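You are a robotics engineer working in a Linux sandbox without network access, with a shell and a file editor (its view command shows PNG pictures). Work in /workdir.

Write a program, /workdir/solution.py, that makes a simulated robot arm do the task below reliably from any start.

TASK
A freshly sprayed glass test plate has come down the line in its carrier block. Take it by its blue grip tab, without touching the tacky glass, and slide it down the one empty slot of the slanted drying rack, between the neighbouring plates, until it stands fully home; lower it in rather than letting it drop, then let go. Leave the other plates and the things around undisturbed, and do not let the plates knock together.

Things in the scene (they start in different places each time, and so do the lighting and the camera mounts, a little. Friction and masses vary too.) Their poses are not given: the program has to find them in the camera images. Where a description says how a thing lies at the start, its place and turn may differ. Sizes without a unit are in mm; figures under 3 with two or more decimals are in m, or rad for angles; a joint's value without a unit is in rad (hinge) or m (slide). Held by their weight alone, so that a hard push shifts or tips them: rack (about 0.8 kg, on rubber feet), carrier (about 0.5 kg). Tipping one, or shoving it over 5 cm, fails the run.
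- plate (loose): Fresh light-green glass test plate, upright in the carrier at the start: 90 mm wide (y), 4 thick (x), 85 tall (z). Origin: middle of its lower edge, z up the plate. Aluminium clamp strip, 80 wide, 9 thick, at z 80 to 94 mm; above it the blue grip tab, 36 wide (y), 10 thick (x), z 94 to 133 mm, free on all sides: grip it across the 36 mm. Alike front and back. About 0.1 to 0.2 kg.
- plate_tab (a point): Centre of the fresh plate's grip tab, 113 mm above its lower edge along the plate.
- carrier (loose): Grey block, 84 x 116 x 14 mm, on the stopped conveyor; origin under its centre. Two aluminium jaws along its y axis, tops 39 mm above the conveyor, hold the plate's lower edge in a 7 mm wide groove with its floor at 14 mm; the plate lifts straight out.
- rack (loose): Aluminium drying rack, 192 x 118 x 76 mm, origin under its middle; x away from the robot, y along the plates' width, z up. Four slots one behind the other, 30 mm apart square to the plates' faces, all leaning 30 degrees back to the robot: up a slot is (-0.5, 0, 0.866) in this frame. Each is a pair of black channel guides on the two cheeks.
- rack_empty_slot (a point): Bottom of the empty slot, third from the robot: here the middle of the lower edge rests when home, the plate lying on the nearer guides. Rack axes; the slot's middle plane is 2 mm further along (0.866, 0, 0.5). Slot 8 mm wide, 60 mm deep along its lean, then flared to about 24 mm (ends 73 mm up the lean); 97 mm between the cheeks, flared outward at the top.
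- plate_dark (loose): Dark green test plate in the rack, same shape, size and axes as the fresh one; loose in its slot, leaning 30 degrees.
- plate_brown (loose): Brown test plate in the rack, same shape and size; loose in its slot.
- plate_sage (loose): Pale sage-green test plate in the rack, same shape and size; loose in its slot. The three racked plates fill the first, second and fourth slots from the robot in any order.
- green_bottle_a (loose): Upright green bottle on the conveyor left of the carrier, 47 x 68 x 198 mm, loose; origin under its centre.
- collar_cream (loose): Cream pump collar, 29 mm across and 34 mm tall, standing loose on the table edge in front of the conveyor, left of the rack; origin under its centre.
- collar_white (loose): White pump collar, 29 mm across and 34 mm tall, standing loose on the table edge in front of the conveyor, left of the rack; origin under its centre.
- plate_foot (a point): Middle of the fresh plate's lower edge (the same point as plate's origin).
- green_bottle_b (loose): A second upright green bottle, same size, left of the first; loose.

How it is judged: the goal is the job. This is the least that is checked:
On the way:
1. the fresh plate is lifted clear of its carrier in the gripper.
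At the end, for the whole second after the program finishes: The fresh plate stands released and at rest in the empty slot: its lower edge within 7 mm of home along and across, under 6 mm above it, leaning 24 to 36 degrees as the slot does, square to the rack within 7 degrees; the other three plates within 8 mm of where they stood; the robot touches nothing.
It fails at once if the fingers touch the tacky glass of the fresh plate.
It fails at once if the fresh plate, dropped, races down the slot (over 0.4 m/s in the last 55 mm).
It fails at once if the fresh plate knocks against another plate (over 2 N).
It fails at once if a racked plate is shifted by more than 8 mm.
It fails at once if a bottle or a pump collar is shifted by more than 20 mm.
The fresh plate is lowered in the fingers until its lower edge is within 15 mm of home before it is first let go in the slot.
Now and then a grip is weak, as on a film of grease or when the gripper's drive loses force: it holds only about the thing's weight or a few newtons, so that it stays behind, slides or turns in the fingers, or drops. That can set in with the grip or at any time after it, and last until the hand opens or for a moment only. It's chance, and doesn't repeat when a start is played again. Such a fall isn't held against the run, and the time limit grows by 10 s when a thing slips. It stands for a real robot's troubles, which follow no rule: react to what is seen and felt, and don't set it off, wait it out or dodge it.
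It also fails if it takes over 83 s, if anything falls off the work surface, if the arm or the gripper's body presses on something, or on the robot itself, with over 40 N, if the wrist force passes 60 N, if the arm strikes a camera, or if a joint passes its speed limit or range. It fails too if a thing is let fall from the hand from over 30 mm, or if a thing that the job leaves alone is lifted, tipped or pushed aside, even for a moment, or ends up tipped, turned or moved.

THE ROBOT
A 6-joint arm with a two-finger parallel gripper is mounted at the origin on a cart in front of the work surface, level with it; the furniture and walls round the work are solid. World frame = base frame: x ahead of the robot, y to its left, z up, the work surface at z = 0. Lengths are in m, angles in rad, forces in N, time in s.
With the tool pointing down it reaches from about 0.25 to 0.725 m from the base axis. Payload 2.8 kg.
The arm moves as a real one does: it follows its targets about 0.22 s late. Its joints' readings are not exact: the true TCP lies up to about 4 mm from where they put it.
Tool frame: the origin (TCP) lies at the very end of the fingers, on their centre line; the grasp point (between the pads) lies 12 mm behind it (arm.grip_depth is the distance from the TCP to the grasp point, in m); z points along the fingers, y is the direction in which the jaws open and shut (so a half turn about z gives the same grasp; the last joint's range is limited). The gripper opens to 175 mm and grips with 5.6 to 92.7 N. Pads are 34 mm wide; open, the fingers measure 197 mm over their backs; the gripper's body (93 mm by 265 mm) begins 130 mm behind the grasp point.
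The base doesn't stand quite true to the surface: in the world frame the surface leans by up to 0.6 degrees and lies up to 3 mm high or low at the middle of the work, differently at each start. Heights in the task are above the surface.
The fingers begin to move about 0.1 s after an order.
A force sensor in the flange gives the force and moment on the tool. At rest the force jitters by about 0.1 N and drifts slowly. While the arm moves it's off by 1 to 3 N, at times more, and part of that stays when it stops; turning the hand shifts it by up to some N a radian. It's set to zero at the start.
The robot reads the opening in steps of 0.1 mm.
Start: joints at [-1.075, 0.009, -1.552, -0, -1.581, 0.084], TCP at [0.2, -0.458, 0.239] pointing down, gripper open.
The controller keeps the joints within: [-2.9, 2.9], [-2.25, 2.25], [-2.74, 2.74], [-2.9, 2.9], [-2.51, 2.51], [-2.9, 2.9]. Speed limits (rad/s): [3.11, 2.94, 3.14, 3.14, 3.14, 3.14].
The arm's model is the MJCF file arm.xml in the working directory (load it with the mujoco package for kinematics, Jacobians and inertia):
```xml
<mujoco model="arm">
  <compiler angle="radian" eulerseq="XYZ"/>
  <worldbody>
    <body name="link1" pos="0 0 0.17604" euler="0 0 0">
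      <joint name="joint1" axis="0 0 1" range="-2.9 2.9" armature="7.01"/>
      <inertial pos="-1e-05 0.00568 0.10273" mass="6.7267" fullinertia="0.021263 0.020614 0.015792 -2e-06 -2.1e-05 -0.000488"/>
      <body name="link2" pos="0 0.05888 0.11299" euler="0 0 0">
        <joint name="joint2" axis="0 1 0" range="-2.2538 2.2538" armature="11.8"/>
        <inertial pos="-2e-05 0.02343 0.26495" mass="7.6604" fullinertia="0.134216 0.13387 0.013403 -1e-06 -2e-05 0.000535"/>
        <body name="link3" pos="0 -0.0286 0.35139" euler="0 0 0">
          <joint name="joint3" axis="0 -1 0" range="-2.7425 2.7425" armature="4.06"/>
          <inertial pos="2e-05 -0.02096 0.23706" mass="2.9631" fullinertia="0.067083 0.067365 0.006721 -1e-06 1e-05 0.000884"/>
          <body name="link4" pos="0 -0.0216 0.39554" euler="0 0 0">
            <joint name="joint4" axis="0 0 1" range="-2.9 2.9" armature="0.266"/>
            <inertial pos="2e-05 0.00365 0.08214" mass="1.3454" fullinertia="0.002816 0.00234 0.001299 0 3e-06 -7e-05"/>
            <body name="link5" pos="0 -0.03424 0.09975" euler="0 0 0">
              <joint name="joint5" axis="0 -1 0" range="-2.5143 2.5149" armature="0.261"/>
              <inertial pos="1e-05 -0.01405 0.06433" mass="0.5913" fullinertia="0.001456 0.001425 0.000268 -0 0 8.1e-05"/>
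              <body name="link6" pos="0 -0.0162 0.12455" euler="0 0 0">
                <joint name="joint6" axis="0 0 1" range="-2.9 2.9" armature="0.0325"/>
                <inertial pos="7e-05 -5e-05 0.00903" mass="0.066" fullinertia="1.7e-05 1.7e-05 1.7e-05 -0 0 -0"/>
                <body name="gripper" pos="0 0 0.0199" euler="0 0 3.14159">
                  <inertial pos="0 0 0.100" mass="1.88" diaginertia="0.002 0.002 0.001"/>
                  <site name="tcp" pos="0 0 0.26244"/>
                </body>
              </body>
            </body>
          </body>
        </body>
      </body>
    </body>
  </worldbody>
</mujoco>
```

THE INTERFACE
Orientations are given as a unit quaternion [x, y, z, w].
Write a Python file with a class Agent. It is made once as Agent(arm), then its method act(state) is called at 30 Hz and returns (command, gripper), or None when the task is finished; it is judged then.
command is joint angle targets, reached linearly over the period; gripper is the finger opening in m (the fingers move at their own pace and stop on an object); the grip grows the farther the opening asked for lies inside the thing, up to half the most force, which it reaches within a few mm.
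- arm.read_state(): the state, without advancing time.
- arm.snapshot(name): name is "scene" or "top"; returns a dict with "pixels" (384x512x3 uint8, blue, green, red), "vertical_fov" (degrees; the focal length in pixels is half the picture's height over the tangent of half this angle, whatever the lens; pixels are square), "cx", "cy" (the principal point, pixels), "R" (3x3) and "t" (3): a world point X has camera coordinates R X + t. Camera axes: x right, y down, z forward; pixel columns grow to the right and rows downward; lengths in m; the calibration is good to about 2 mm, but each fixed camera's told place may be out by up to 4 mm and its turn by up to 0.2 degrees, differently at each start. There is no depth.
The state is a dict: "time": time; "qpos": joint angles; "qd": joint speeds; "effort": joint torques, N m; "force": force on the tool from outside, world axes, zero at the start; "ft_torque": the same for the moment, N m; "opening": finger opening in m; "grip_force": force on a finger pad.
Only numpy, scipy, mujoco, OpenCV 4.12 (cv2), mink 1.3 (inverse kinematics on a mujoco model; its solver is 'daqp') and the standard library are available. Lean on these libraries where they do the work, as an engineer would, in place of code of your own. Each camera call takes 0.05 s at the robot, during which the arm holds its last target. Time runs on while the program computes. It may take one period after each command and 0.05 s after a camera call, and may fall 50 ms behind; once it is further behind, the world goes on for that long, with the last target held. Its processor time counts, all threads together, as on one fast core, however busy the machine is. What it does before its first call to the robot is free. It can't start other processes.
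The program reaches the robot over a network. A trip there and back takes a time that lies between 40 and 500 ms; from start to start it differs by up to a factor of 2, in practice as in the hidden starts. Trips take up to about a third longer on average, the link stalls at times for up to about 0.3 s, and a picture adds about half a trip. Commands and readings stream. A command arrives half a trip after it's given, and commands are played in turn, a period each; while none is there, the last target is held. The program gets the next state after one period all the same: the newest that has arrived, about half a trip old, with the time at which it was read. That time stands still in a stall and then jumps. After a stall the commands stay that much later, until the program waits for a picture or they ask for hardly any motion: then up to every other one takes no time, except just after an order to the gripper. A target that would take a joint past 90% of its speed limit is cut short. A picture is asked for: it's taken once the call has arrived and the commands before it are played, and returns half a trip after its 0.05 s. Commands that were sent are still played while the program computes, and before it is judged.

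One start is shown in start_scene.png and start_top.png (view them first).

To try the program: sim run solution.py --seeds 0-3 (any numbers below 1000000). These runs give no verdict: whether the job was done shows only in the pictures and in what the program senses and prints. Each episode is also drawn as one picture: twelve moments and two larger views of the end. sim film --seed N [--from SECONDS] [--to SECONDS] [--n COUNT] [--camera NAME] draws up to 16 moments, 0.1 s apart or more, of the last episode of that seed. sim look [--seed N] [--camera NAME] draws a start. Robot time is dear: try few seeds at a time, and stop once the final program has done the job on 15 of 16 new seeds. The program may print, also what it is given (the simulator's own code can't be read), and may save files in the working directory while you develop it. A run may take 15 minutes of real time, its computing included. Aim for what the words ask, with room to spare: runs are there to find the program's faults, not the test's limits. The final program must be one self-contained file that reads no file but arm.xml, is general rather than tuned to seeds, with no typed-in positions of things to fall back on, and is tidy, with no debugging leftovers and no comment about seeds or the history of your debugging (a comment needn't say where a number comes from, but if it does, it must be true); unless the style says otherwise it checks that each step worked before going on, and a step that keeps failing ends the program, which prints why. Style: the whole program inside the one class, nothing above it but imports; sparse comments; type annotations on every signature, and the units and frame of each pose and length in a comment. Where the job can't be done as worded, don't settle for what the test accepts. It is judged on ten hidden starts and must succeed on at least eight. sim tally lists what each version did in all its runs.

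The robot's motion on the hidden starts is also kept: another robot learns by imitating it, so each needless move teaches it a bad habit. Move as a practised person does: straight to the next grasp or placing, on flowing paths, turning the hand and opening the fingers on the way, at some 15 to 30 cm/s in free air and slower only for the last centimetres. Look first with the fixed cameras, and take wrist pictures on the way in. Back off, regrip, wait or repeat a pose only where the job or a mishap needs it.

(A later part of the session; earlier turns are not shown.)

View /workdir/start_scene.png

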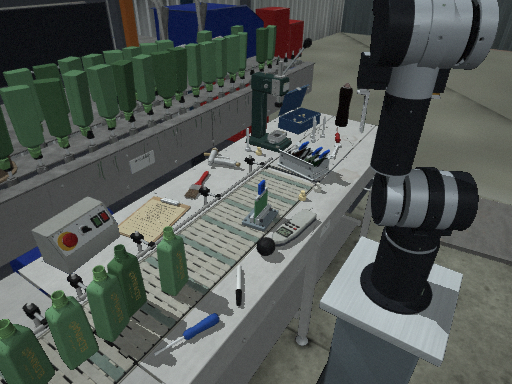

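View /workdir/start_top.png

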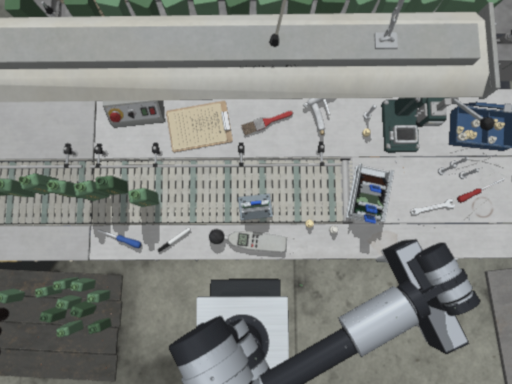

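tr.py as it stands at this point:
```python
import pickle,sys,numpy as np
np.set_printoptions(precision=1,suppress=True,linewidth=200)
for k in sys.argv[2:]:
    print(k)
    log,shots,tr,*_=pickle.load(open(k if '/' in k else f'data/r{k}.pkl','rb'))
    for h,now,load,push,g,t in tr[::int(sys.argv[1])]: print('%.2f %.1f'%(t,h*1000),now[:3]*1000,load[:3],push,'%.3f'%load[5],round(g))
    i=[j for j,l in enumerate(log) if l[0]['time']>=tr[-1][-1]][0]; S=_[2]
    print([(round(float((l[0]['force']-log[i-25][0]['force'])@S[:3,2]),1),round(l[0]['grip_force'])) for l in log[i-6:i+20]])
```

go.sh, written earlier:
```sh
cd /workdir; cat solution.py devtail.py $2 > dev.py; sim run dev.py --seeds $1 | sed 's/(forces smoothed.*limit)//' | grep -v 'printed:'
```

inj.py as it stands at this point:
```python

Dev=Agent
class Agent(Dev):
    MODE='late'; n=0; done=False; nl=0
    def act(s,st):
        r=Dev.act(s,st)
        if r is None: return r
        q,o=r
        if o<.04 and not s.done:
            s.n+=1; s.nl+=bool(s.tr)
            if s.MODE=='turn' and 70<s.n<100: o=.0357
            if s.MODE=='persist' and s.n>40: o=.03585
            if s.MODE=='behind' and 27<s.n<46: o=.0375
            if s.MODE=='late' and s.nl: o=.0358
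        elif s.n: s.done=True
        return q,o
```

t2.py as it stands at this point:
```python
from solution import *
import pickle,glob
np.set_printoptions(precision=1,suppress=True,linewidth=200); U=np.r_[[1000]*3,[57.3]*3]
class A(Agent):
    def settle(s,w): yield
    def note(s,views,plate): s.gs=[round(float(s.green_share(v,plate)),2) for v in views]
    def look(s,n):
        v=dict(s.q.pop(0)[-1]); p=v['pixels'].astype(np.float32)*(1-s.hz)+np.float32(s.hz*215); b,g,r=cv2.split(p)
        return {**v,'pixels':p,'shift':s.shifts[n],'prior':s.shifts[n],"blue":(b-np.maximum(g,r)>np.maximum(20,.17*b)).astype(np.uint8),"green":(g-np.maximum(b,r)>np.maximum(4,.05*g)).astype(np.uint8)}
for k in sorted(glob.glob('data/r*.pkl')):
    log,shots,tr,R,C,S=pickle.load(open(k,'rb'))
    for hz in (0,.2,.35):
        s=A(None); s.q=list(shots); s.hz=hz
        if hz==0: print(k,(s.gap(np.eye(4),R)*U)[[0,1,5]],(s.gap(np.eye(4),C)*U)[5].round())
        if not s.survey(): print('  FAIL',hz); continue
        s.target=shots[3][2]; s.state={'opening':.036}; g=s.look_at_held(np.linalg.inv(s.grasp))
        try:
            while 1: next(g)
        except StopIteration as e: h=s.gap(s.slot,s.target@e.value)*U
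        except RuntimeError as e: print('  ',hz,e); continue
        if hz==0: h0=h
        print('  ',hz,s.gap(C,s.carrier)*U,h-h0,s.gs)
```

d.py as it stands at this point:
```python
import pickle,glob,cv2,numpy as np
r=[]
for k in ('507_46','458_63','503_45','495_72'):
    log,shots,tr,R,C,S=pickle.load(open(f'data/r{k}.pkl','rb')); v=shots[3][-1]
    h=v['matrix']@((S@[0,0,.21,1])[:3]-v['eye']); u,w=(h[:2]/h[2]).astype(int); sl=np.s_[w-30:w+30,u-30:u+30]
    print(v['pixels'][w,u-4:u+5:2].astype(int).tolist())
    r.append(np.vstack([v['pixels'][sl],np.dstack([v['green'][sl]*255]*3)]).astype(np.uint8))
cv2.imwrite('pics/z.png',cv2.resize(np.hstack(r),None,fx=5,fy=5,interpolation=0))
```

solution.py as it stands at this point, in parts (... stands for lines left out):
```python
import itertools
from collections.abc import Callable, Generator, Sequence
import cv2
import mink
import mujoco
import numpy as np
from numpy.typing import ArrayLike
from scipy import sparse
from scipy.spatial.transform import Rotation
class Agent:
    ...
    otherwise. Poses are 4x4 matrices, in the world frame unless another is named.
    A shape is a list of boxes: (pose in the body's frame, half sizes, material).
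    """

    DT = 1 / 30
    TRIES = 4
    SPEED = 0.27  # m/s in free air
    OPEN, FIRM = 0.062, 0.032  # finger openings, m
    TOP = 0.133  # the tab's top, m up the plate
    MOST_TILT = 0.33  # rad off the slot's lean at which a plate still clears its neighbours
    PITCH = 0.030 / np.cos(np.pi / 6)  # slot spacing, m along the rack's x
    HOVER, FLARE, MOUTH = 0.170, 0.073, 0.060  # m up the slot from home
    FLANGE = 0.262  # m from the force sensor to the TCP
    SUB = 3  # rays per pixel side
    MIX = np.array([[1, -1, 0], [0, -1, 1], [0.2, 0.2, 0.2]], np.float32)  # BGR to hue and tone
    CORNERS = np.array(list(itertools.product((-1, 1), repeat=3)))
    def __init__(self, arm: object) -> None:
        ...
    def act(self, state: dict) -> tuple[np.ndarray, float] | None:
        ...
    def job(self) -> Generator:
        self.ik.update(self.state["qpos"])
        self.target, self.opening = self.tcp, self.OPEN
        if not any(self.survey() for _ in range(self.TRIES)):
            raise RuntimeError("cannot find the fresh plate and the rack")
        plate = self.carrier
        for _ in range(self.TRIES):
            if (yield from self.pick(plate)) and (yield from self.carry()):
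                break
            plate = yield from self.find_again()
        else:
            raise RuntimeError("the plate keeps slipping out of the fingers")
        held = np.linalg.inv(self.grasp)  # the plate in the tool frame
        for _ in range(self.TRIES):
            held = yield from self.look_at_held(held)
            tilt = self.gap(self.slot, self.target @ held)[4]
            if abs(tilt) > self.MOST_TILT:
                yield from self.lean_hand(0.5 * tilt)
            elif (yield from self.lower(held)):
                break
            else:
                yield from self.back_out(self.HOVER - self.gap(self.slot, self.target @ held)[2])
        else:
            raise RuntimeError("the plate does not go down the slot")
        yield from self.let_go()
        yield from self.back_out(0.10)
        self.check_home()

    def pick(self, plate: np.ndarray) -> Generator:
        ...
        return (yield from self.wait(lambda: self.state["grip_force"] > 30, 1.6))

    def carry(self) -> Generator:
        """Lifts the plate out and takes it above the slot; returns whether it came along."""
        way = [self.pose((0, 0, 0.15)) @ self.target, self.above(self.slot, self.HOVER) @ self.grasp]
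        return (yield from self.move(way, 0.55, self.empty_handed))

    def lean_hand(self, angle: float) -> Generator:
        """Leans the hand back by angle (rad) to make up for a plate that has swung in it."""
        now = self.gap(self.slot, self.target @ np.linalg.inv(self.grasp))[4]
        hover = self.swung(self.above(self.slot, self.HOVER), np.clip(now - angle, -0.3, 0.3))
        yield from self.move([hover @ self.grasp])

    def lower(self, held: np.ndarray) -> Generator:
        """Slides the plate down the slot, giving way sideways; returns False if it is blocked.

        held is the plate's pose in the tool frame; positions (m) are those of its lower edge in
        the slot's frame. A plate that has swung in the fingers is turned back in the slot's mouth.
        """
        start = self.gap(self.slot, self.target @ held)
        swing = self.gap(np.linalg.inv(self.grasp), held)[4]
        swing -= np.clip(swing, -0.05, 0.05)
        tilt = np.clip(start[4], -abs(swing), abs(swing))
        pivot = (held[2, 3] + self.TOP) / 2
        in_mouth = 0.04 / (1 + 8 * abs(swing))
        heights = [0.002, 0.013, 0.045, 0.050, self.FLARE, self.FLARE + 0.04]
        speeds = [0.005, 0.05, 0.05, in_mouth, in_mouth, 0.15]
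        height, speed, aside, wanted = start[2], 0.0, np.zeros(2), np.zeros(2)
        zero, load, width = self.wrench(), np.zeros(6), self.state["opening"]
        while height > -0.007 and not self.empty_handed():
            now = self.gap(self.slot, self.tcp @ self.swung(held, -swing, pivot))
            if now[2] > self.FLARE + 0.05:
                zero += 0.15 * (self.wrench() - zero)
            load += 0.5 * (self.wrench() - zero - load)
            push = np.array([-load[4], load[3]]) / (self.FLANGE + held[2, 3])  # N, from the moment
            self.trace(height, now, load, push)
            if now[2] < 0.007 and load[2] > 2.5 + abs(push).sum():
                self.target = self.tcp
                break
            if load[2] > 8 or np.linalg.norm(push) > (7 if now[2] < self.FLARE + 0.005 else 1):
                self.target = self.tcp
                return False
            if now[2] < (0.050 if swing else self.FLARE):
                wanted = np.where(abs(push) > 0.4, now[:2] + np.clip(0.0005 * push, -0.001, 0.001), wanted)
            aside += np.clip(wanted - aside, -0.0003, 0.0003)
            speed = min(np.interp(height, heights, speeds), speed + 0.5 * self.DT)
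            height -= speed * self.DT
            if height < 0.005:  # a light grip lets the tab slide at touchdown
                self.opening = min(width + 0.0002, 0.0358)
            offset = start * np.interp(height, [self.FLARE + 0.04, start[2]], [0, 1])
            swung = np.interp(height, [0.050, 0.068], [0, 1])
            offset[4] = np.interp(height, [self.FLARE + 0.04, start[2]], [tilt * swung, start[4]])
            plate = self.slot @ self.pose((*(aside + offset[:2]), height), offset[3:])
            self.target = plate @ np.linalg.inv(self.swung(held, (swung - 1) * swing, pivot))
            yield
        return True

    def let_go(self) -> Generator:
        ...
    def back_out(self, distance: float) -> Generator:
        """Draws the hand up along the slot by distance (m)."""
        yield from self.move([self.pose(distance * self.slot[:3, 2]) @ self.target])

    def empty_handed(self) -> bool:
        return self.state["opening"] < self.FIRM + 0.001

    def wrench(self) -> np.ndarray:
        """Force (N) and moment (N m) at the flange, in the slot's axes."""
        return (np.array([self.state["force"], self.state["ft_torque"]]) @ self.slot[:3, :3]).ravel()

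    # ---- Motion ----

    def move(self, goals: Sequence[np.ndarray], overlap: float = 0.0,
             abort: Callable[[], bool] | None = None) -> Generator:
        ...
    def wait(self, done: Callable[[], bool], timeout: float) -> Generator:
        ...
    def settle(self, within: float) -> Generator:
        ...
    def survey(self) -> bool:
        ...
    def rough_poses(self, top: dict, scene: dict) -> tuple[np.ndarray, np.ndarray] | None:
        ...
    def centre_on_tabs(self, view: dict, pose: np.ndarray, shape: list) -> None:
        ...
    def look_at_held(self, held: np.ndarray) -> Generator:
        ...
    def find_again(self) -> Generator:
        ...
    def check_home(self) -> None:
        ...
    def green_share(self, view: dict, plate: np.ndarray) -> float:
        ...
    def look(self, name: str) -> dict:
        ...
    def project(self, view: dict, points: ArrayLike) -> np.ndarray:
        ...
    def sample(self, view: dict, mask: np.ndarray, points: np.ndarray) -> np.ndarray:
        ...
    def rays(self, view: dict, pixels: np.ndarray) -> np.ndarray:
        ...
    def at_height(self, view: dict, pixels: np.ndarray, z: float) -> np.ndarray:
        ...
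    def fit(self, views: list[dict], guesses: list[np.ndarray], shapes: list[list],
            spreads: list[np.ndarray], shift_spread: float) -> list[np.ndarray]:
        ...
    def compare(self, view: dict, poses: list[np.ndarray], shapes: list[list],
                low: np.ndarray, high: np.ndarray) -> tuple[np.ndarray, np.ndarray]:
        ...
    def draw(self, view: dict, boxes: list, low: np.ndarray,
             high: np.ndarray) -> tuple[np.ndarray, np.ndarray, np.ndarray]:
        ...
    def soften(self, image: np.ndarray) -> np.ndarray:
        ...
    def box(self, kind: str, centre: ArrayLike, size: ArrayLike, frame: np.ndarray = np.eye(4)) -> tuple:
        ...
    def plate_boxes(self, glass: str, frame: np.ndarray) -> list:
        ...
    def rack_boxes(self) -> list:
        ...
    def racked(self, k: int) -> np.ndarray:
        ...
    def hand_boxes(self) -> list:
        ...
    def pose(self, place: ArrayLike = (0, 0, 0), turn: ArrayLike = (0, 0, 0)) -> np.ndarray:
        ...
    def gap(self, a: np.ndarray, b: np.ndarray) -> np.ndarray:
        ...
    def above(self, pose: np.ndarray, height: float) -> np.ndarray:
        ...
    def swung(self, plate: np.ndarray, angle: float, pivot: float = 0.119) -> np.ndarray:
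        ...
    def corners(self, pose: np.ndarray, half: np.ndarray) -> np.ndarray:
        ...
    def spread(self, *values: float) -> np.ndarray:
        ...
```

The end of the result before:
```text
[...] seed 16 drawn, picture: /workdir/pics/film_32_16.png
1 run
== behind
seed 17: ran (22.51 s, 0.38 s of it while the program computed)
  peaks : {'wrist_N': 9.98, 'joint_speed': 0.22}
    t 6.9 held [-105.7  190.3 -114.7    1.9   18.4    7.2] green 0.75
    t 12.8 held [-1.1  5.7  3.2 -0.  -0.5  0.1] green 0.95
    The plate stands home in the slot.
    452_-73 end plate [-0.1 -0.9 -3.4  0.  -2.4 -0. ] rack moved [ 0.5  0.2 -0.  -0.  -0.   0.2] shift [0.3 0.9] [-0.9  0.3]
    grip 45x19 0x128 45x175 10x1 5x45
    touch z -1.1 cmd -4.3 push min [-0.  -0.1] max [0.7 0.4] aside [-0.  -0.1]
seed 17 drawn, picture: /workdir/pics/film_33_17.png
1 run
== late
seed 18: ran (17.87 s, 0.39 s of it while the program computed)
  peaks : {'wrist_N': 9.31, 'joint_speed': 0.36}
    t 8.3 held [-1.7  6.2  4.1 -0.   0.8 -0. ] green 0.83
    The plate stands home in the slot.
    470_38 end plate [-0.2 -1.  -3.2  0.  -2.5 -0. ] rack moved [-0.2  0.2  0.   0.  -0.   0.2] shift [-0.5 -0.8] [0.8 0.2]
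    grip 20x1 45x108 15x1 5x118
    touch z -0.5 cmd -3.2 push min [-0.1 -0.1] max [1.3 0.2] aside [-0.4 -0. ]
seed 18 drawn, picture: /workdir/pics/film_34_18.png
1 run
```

```bash
cd /workdir; python tr.py 4 481_78; python - <<'E'
t=open('inj.tpl').read()
t=t.replace("            if s.MODE=='turn' and 70<s.n<100: o=.0357\n            if s.MODE=='persist' and s.n>40: o=.03585\n","""            if s.n>50 and s.n%10==0: s.w+=np.clip(st['grip_force']-FF,-1,3)/45000
            if s.MODE=='turn' and s.n>36 and not s.looked: o=s.w
            if s.MODE=='persist' and s.n>36: o=s.w
""").replace("n=0; done","n=0; w=.03585; looked=False; done")
t+="""    def look_at_held(s,h):
        if s.MODE in('turn','persist') and not s.looked:
            yield from s.wait(lambda:False,1.5); s.looked=True
            yield from s.wait(lambda:False,.6)
        return (yield from Dev.look_at_held(s,h))
"""
open('inj.tpl','w').write(t)
E
sed "s/@@/turn/;s/FF/2.0/" inj.tpl > inj.py; bash go.sh 15 inj.py; python tr.py 5 536_54 | head -70
```

```text
481_78
8.44 173.8 [ -2.8   4.2 173.9] [0. 0. 0.] [-0.  0.] 0.000 46
9.48 168.2 [ -1.8   1.5 173.6] [0.  0.2 0.1] [-0.  0.] -0.003 46
9.63 153.8 [ -1.8   1.5 173.6] [-0.1  0.2 -0. ] [-0.  0.] -0.001 46
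9.78 133.8 [ -1.6   1.3 173.6] [-0.1  0.   0.1] [-0.1  0. ] 0.001 46
9.91 113.8 [  1.1  -0.1 172.4] [ 0.3 -0.   1. ] [0.1 0. ] -0.000 46
10.05 96.3 [  1.   -1.3 162. ] [ 0.3 -0.2  0.2] [-0. -0.] -0.003 46
10.18 84.7 [  1.3  -1.1 145.1] [ 0.   0.1 -0.1] [-0.1  0. ] -0.003 46
10.32 77.0 [  2.5  -1.4 126.4] [ 0.1 -0.1 -0.9] [-0.1 -0. ] -0.002 46
10.42 71.9 [  2.5  -1.5 113.4] [-1.3  0.2 -0. ] [-0.2 -0. ] -0.000 46
10.58 67.5 [ 2.9 -1.4 95.4] [-0.3  0.2 -0.6] [-0.1 -0. ] -0.001 46
10.71 63.2 [ 3.  -0.6 85.1] [-0.7  0.2 -0.3] [-0.2 -0. ] 0.000 46
10.82 58.8 [ 3.2 -0.2 78.7] [-0.9 -0.2 -0.5] [-0.2 -0. ] 0.004 46
10.97 54.5 [ 3.5 -0.2 72.4] [-0.2  0.  -0.2] [-0.1  0. ] 0.007 46
11.12 50.1 [ 3.1 -0.1 67.2] [-0.7 -0.2 -0.4] [-0.2 -0. ] -0.004 46
11.23 45.0 [ 2.6 -0.1 63.5] [-0.6 -0.2 -0.2] [-0.2 -0. ] -0.000 46
11.34 38.3 [ 1.9 -0.1 60. ] [-0.2  0.  -0.1] [-0.2 -0. ] 0.005 46
11.51 31.6 [ 1.  -0.1 54.5] [-0.1  0.  -0. ] [0.1 0. ] -0.012 46
11.65 25.0 [ 0.8 -0.2 49.8] [ 0.3 -0.   0.3] [0.6 0. ] -0.026 46
11.78 18.3 [ 0.7 -0.2 44.6] [0.9 0.2 0.5] [0.9 0. ] -0.026 46
11.87 11.6 [ 0.6 -0.2 40.3] [ 0.6 -0.3  1.3] [1.2 0. ] -0.058 46
11.97 6.8 [ 0.5 -0.1 35. ] [1.  0.  1.2] [1.4 0. ] -0.053 46
12.16 4.1 [ 0.4 -0.  25.8] [1.8 0.1 1.8] [1.8 0.1] -0.069 46
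12.32 2.6 [ 0.2  0.3 17.4] [ 2.4 -0.2  1.3] [2.7 0. ] -0.102 46
12.43 1.8 [-0.1  0.5 11.8] [3.3 0.2 1.7] [3.7 0. ] -0.120 46
12.54 1.1 [0.1 0.5 8. ] [ 3.2 -0.4  2.3] [3.6 0.2] -0.128 46
12.66 0.5 [-0.4  0.7  5.1] [ 1.  -0.1  0.8] [ 1.8 -0. ] -0.046 7
12.85 -0.2 [-0.1  0.5  2.6] [0.2 0.1 0.2] [0.7 0. ] -0.007 7
[(-1.4, 7), (-1.3, 7), (-1.3, 7), (-1.4, 7), (-0.7, 7), (3.3, 7), (6.3, 7), (6.9, 7), (8.6, 7), (9.3, 7), (11.2, 7), (12.0, 7), (12.7, 7), (12.7, 7), (13.7, 7), (14.7, 7), (14.3, 7), (13.9, 7), (14.2, 7), (13.5, 7), (13.5, 7), (-1.1, 0), (0.3, 0), (0.2, 0), (-0.5, 0), (-0.3, 0)]
seed 15: ran (15.24 s, 0.5 s of it while the program computed)
  peaks : {'wrist_N': 4.08, 'joint_speed': 0.31}
    t 10.8 held [-3.5  3.1  2.8  0.   2.2 -0. ] green 0.00
    Stopped: the plate is not in the fingers
    536_54 end plate [  0.1   1.  -15.3  -0.    1.6   0. ] rack moved [ 0.   0.  -0.   0.  -0.   0.1] shift [-0.1 -0.6] [0.8 1.7]
    grip 45x34 5x26 0x19
seed 15 drawn, picture: /workdir/pics/film_35_15.png
1 run
536_54
Traceback (most recent call last):
  File "/workdir/tr.py", line 7, in <module>
    i=[j for j,l in enumerate(log) if l[0]['time']>=tr[-1][-1]][0]; S=_[2]
                                                    ~~^^^^
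IndexError: list index out of range
```

View /workdir/pics/film_35_15.png

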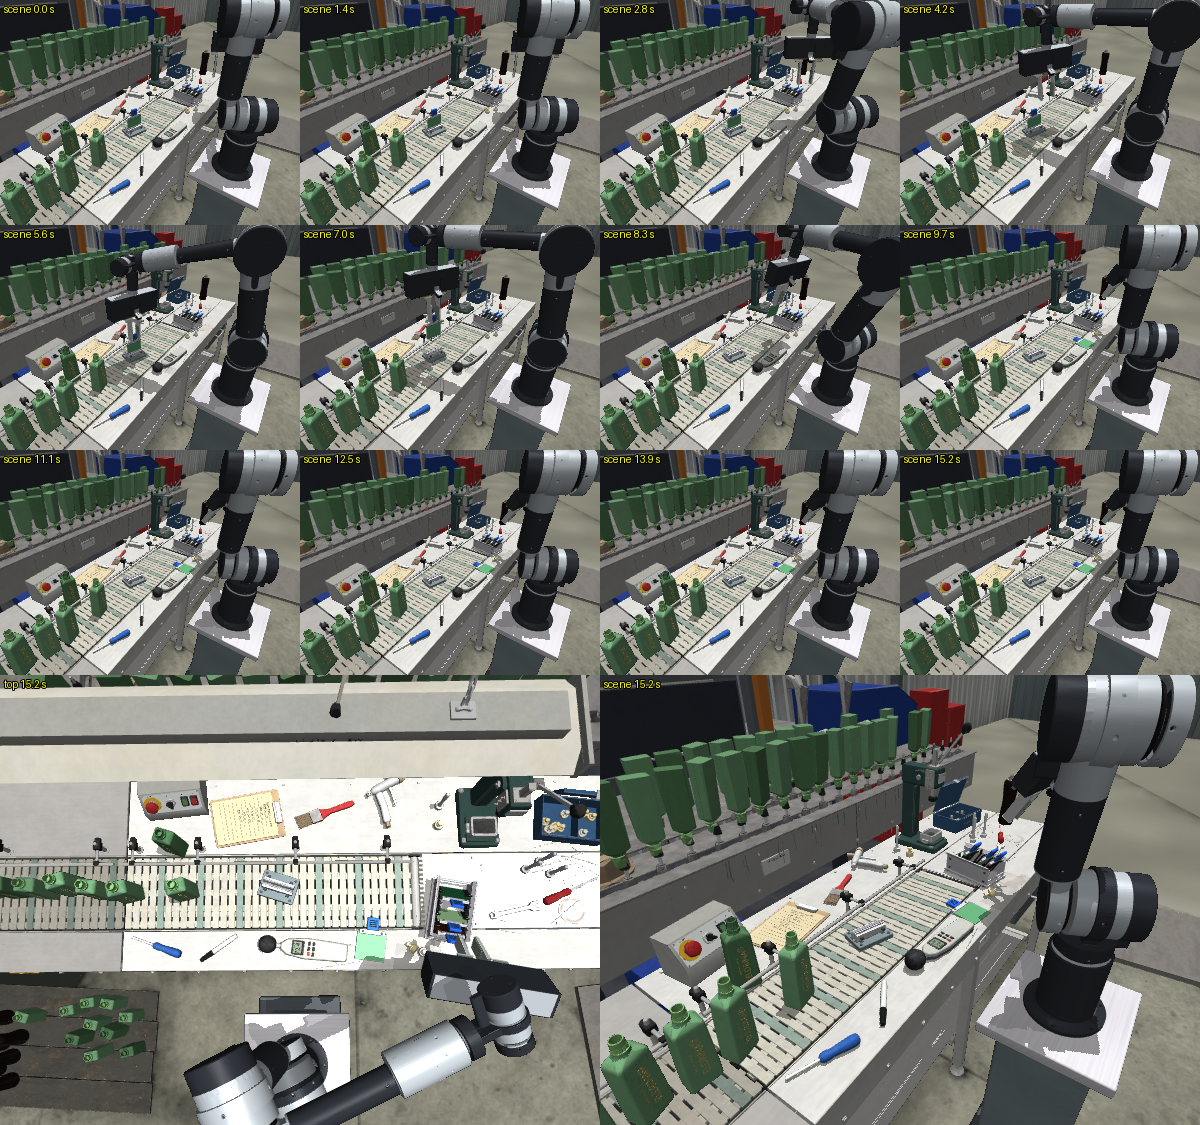

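```bash
cd /workdir; python - <<'E'
t=open('solution.py').read()
a=t.index("        held = np.linalg.inv(self.grasp)  #"); b=t.index("        else:\n            raise RuntimeError(\"the plate does not go")
t=t[:a]+'''        held = np.linalg.inv(self.grasp)  # the plate's pose in the tool frame
        for _ in range(self.TRIES):
            held, firm = yield from self.line_up(held)
            if (yield from self.lower(held, firm)):
                break
            self.opening = self.FIRM
            yield from self.back_out(self.HOVER - self.in_slot(held)[2])
'''+t[b:]
a=t.index("    def lean_hand"); b=t.index("        pivot = (held")
t=t[:a]+'''    def line_up(self, held: np.ndarray) -> Generator:
        """Measures the held plate, and leans the hand to make up for it if it has swung.

        Returns the plate's pose in the tool frame and whether it stays put in the fingers.
        """
        held = yield from self.look_at_held(held)
        if abs(self.in_slot(held)[4]) < self.SLIGHT_TILT:
            return held, True
        lean = np.clip(self.gap(np.linalg.inv(self.grasp), held)[4], -self.MOST_LEAN, self.MOST_LEAN)
        yield from self.move([self.swung(self.above(self.slot, self.HOVER), -lean) @ self.grasp])
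        again = yield from self.look_at_held(held)
        if abs(self.in_slot(again)[4]) > self.MOST_TILT:
            raise RuntimeError("the plate hangs too loosely to pass between its neighbours")
        return again, abs(self.gap(held, again)[4]) < self.SLIGHT_TILT

    def lower(self, held: np.ndarray, firm: bool) -> Generator:
        """Slides the plate down the slot, giving way sideways; returns False if it is blocked.

        held is the plate's pose in the tool frame; positions (m) are those of its lower edge in
        the slot's frame. A plate that is still tilted is turned straight by the slot's mouth.
        """
        start = self.in_slot(held)
        swing = start[4] if abs(start[4]) > self.SLIGHT_TILT else 0.0
'''+t[b:]
t=t.replace("[tilt * swung,","[swing * swung,")
t=t.replace("            if height < 0.005:  # a light grip lets the tab slide at touchdown\n","            if height < (self.FLARE if swing and firm else 0.005):\n").replace("min(width + 0.0002, 0.0358)","min(width + 0.0002, self.LIGHT)  # lets the tab turn and slide")
t=t.replace("OPEN, FIRM = 0.062, 0.032","OPEN, LIGHT, FIRM = 0.062, 0.0358, 0.032")
t=t.replace("    MOST_TILT =","    SLIGHT_TILT = 0.05  # rad off the slot's lean that is put right on the way in\n    MOST_LEAN = 0.22  # rad off the slot's lean at which the fingers still clear the other tabs\n    MOST_TILT =")
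t=t.replace("    def wrench(",'''    def in_slot(self, held: np.ndarray) -> np.ndarray:
        """The held plate's position (m) and rotation vector (rad) in the slot's frame."""
        return self.gap(self.slot, self.target @ held)

    def wrench(''')
open('solution.py','w').write(t)
E
cat > inj2.tpl <<'E'

Dev=Agent
class Agent(Dev):
    def pick(s,plate):
        return (yield from Dev.pick(s,s.swung(s.above(plate,SL),-np.radians(TH),.119-SL/2)))
E
cat > d.py <<'E'
from solution import *
import pickle,glob
np.set_printoptions(precision=2,suppress=True,linewidth=200); U=np.r_[[1000]*3,[57.3]*3]
s=Agent(None); r=[]
for k in sorted(glob.glob('data/r*.pkl')):
    log,shots,tr,R,C,S=pickle.load(open(k,'rb')); q=np.array([l[0]['qpos'] for l in log]); print(k,(s.gap(np.eye(4),R)*U)[[0,1,5]].round(),q.min(0),q.max(0))
    if any(x in k for x in('536_54','458_63','470_38','481_78')):
        v=shots[3][-1]; im=cv2.resize(v['pixels'][60:200,290:400].astype(np.uint8),None,fx=4,fy=4)
        for p in s.project(v,s.corners(s.above(S,.2125),np.array([.002,.045,.0425]))): cv2.circle(im,tuple(((p-[290,60]+.5)*4).astype(int).tolist()),2,(0,0,255))
        r.append(im)
cv2.imwrite('pics/z.png',np.hstack(r))
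for x,y,yaw in((.44,-.37,-35),(.44,-.37,0),(.44,-.48,0)):
  for lean in (0,.22):
    S=s.pose((x,y,.009),(0,0,yaw/57.3))@s.pose(turn=(0,-.53,0)); s.ik.update(q[0]); s.task.set_target(mink.SE3.from_matrix(s.swung(s.above(S,.17),-lean)@s.grasp))
    for _ in range(30): s.ik.integrate_inplace(mink.solve_ik(s.ik,[s.task],1.,'daqp',1e-3),1.)
    print(x,y,yaw,lean,s.ik.q)
E
python d.py
sed "s/SL/.008/g;s/TH/11/" inj2.tpl > inj.py; bash go.sh 19 inj.py; sed "s/SL/0/g;s/TH/25/" inj2.tpl > inj.py; bash go.sh 11 inj.py; python tr.py 6 481_78
```

View /workdir/pics/z.png

```text
data/r445_-91.pkl [ 509. -450.  -25.] [-1.08 -0.41 -2.03 -0.01 -1.58 -0.58] [-0.11  0.01 -1.55  0.31 -0.7   0.13]
data/r452_-73.pkl [ 573. -445.  -17.] [-1.08 -0.28 -1.88 -0.   -1.58 -0.65] [-0.07  0.11 -1.55  0.33 -0.77  0.08]
data/r458_63.pkl [ 446. -446.  -10.] [-1.22 -0.52 -1.97 -0.01 -1.59 -1.16] [ 0.23  0.01 -1.55  0.54 -0.92  0.31]
data/r470_38.pkl [ 486. -381.  -13.] [-1.08 -0.55 -2.1  -0.03 -1.58 -0.87] [ 0.17  0.01 -1.55  0.44 -0.81  0.46]
data/r481_78.pkl [ 454. -388.  -20.] [-1.08 -0.65 -2.23 -0.06 -1.58 -0.78] [ 0.25  0.01 -1.55  0.42 -0.76  0.57]
data/r489_-110.pkl [ 491. -413.  -20.] [-1.08 -0.47 -2.13  0.   -1.58 -0.77] [-0.14  0.04 -1.55  0.42 -0.73  0.08]
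data/r489_162.pkl [ 466. -412.  -19.] [-1.08 -0.63 -2.11 -0.07 -1.59 -0.79] [ 0.41  0.08 -1.54  0.41 -0.79  0.63]
data/r490_-88.pkl [ 487. -420.  -15.] [-1.08 -0.4  -2.03  0.   -1.58 -0.9 ] [-0.1   0.03 -1.55  0.45 -0.82  0.08]
data/r492_-84.pkl [ 462. -433.  -33.] [-1.08 -0.61 -2.18 -0.01 -1.58 -0.3 ] [-0.09  0.04 -1.55  0.16 -0.69  0.08]
data/r495_72.pkl [ 535. -467.  -27.] [-1.08 -0.4  -1.96 -0.03 -1.58 -0.46] [ 0.23  0.04 -1.55  0.25 -0.68  0.09]
data/r503_-45.pkl [ 463. -470.  -32.] [-1.08 -0.5  -2.08 -0.01 -1.58 -0.43] [-0.01  0.05 -1.55  0.23 -0.71  0.08]
data/r503_45.pkl [ 496. -378.  -11.] [-1.08 -0.5  -2.09 -0.02 -1.58 -0.95] [ 0.17  0.06 -1.55  0.48 -0.82  0.34]
data/r505_-4.pkl [ 548. -474.  -21.] [-1.08 -0.3  -1.88 -0.03 -1.58 -0.67] [ 0.08  0.08 -1.55  0.36 -0.72  0.37]
data/r507_46.pkl [ 465. -369.  -26.] [-1.08 -0.72 -2.27 -0.06 -1.58 -0.38] [ 0.18  0.06 -1.55  0.21 -0.71  0.37]
data/r533_91.pkl [ 467. -397.  -28.] [-1.08 -0.65 -2.23 -0.07 -1.58 -0.41] [ 0.25  0.15 -1.47  0.23 -0.69  0.4 ]
data/r536_54.pkl [ 489. -471.  -10.] [-1.14 -0.37 -1.88 -0.02 -1.59 -1.05] [ 0.18  0.15 -1.46  0.45 -1.25  0.5 ]
0.44 -0.37 -35 0 [-0.65 -0.84 -2.26  0.02 -1.19 -0.04]
0.44 -0.37 -35 0.22 [-0.67 -1.16 -2.49  0.04 -1.06 -0.06]
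0.44 -0.37 0 0 [-1.23 -0.33 -1.91  0.5  -1.4  -1.28]
0.44 -0.37 0 0.22 [-1.43 -0.35 -2.    0.75 -1.41 -1.52]
0.44 -0.48 0 0 [-1.31 -0.02 -1.63  0.52 -1.4  -1.36]
0.44 -0.48 0 0.22 [-1.46 -0.02 -1.72  0.76 -1.41 -1.58]
seed 19: ran (20.53 s, 0.43 s of it while the program computed)
  peaks : {'wrist_N': 13.75, 'joint_speed': 0.26}
    t 8.6 held [-22.2   7.1  -0.3  -0.   11.5   0. ] green 0.94
    t 10.8 held [-22.7   7.1   1.6  -0.1  12.3   0.1] green 0.90
    The plate stands home in the slot.
    513_21 end plate [-0.4 -1.9 -3.1  0.  -2.3 -0. ] rack moved [-0.1  0.  -0.   0.  -0.  -0.1] shift [-0.6 -0.5] [0.8 0.3]
    grip 25x1 45x222 25x1 10x16 5x19
    touch z 1.6 cmd -2.1 push min [-0.3 -0.2] max [0.7 0.2] aside [ 0.9 -0.7]
seed 19 drawn, picture: /workdir/pics/film_36_19.png
1 run
seed 11: ran (20.66 s, 0.47 s of it while the program computed)
  peaks : {'wrist_N': 16.49, 'joint_speed': 0.37}
    t 8.5 held [-47.2   0.4  11.   -0.   24.8  -0. ] green 0.99
    t 10.4 held [-48.5   2.3  15.6   0.1  26.5  -0. ] green 0.94
    The plate stands home in the slot.
    481_78 end plate [-0.2 -1.7 -2.8  0.  -2.4  0. ] rack moved [ 0.1  0.  -0.  -0.  -0.   0. ] shift [0.2 0.4] [-0.4  0.6]
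    grip 45x177 20x1 10x1 5x107
    touch z 4.3 cmd -0.3 push min [-0.2 -0.1] max [1.3 2.7] aside [ 0.1 -0.6]
seed 11 drawn, picture: /workdir/pics/film_37_11.png
1 run
481_78
10.40 177.5 [ -8.2   2.6 174.8] [0. 0. 0.] [-0.  0.] 0.000 46
11.51 165.8 [  1.9   2.4 174.3] [ 0.1 -0.3 -0. ] [-0.2  0. ] -0.001 46
11.71 137.5 [  1.9   2.2 174.3] [-0.   0.  -0.1] [-0.1  0. ] 0.007 46
11.87 107.6 [  4.9  -0.1 172.7] [-0.7 -0.1  1.3] [-0. -0.] -0.009 46
12.09 87.7 [ 13.1   0.3 150.8] [0.1 0.3 0.1] [-0.  0.] 0.005 46
12.32 78.1 [ 23.9   0.2 118.9] [ 0.5 -0.2 -1. ] [ 0.2 -0. ] 0.006 46
12.50 73.4 [25.2 -0.4 95.7] [-0.3 -0.5 -1.2] [-0.  0.] -0.002 46
12.66 70.6 [26.1 -0.3 83.3] [-0.6 -0.1 -1.1] [-0. -0.] -0.002 46
12.93 67.9 [26.7 -0.3 72.9] [-0.4  0.2 -0.8] [-0.1 -0. ] 0.002 21
13.10 65.2 [26.8 -0.3 69.4] [ 0.   0.1 -0.4] [-0. -0.] 0.009 9
13.31 62.4 [26.7 -0.1 66.3] [ 0.1 -0.1 -0.4] [0. 0.] 0.004 9
13.53 59.7 [24.6  1.  63.7] [ 0.1 -0.3 -0.5] [ 0. -0.] -0.002 9
13.71 57.0 [21.3  1.7 61.2] [0.9 0.  0.6] [1.3 0.2] 0.051 8
13.91 54.3 [16.7  0.8 59.4] [ 1.1  0.4 -0.7] [1.  0.2] 0.000 7
14.08 51.5 [13.7  0.1 58.2] [1.  0.3 0.1] [1.1 0.1] -0.010 7
14.31 48.6 [ 9.3 -0.1 55.8] [ 0.8  0.3 -0.1] [1.1 0. ] -0.016 7
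14.51 40.6 [ 5.2 -0.  53.3] [ 1.2 -0.4 -0. ] [1.1 0. ] -0.025 7
14.72 30.6 [ 1.5 -0.1 50.8] [1.  0.4 0.3] [1.  0.1] -0.021 7
14.88 20.6 [ 1.7 -1.  48.5] [0.6 2.7 1.8] [0.9 1.8] 0.094 7
15.11 10.7 [ 0.1 -1.3 38. ] [0.8 1.9 1.2] [1.1 2. ] 0.097 7
15.29 4.9 [-0.2 -0.9 28.5] [0.9 0.1 0.3] [1.1 0.4] -0.023 7
15.52 2.5 [-1.6  0.8 17.1] [ 0.  -0.1 -0.4] [1. 0.] -0.035 7
15.71 1.4 [-0.2  0.1 10.8] [ 0.3  0.2 -0.5] [-0. -0.] -0.002 7
15.83 0.4 [-0.1 -0.2  7.1] [ 0.2 -0.5 -0.4] [-0.1  0. ] -0.006 7
[(-1.1, 7), (-1.1, 7), (-1.3, 7), (-1.5, 7), (-1.5, 7), (1.5, 7), (10.3, 7), (14.3, 8), (14.7, 8), (15.4, 8), (15.7, 8), (15.8, 8), (15.3, 8), (15.3, 8), (15.7, 8), (15.8, 8), (15.7, 8), (15.8, 8), (15.6, 8), (16.0, 8), (15.2, 8), (14.6, 8), (-2.4, 0), (-1.7, 0), (-0.3, 0), (-0.6, 0)]
```

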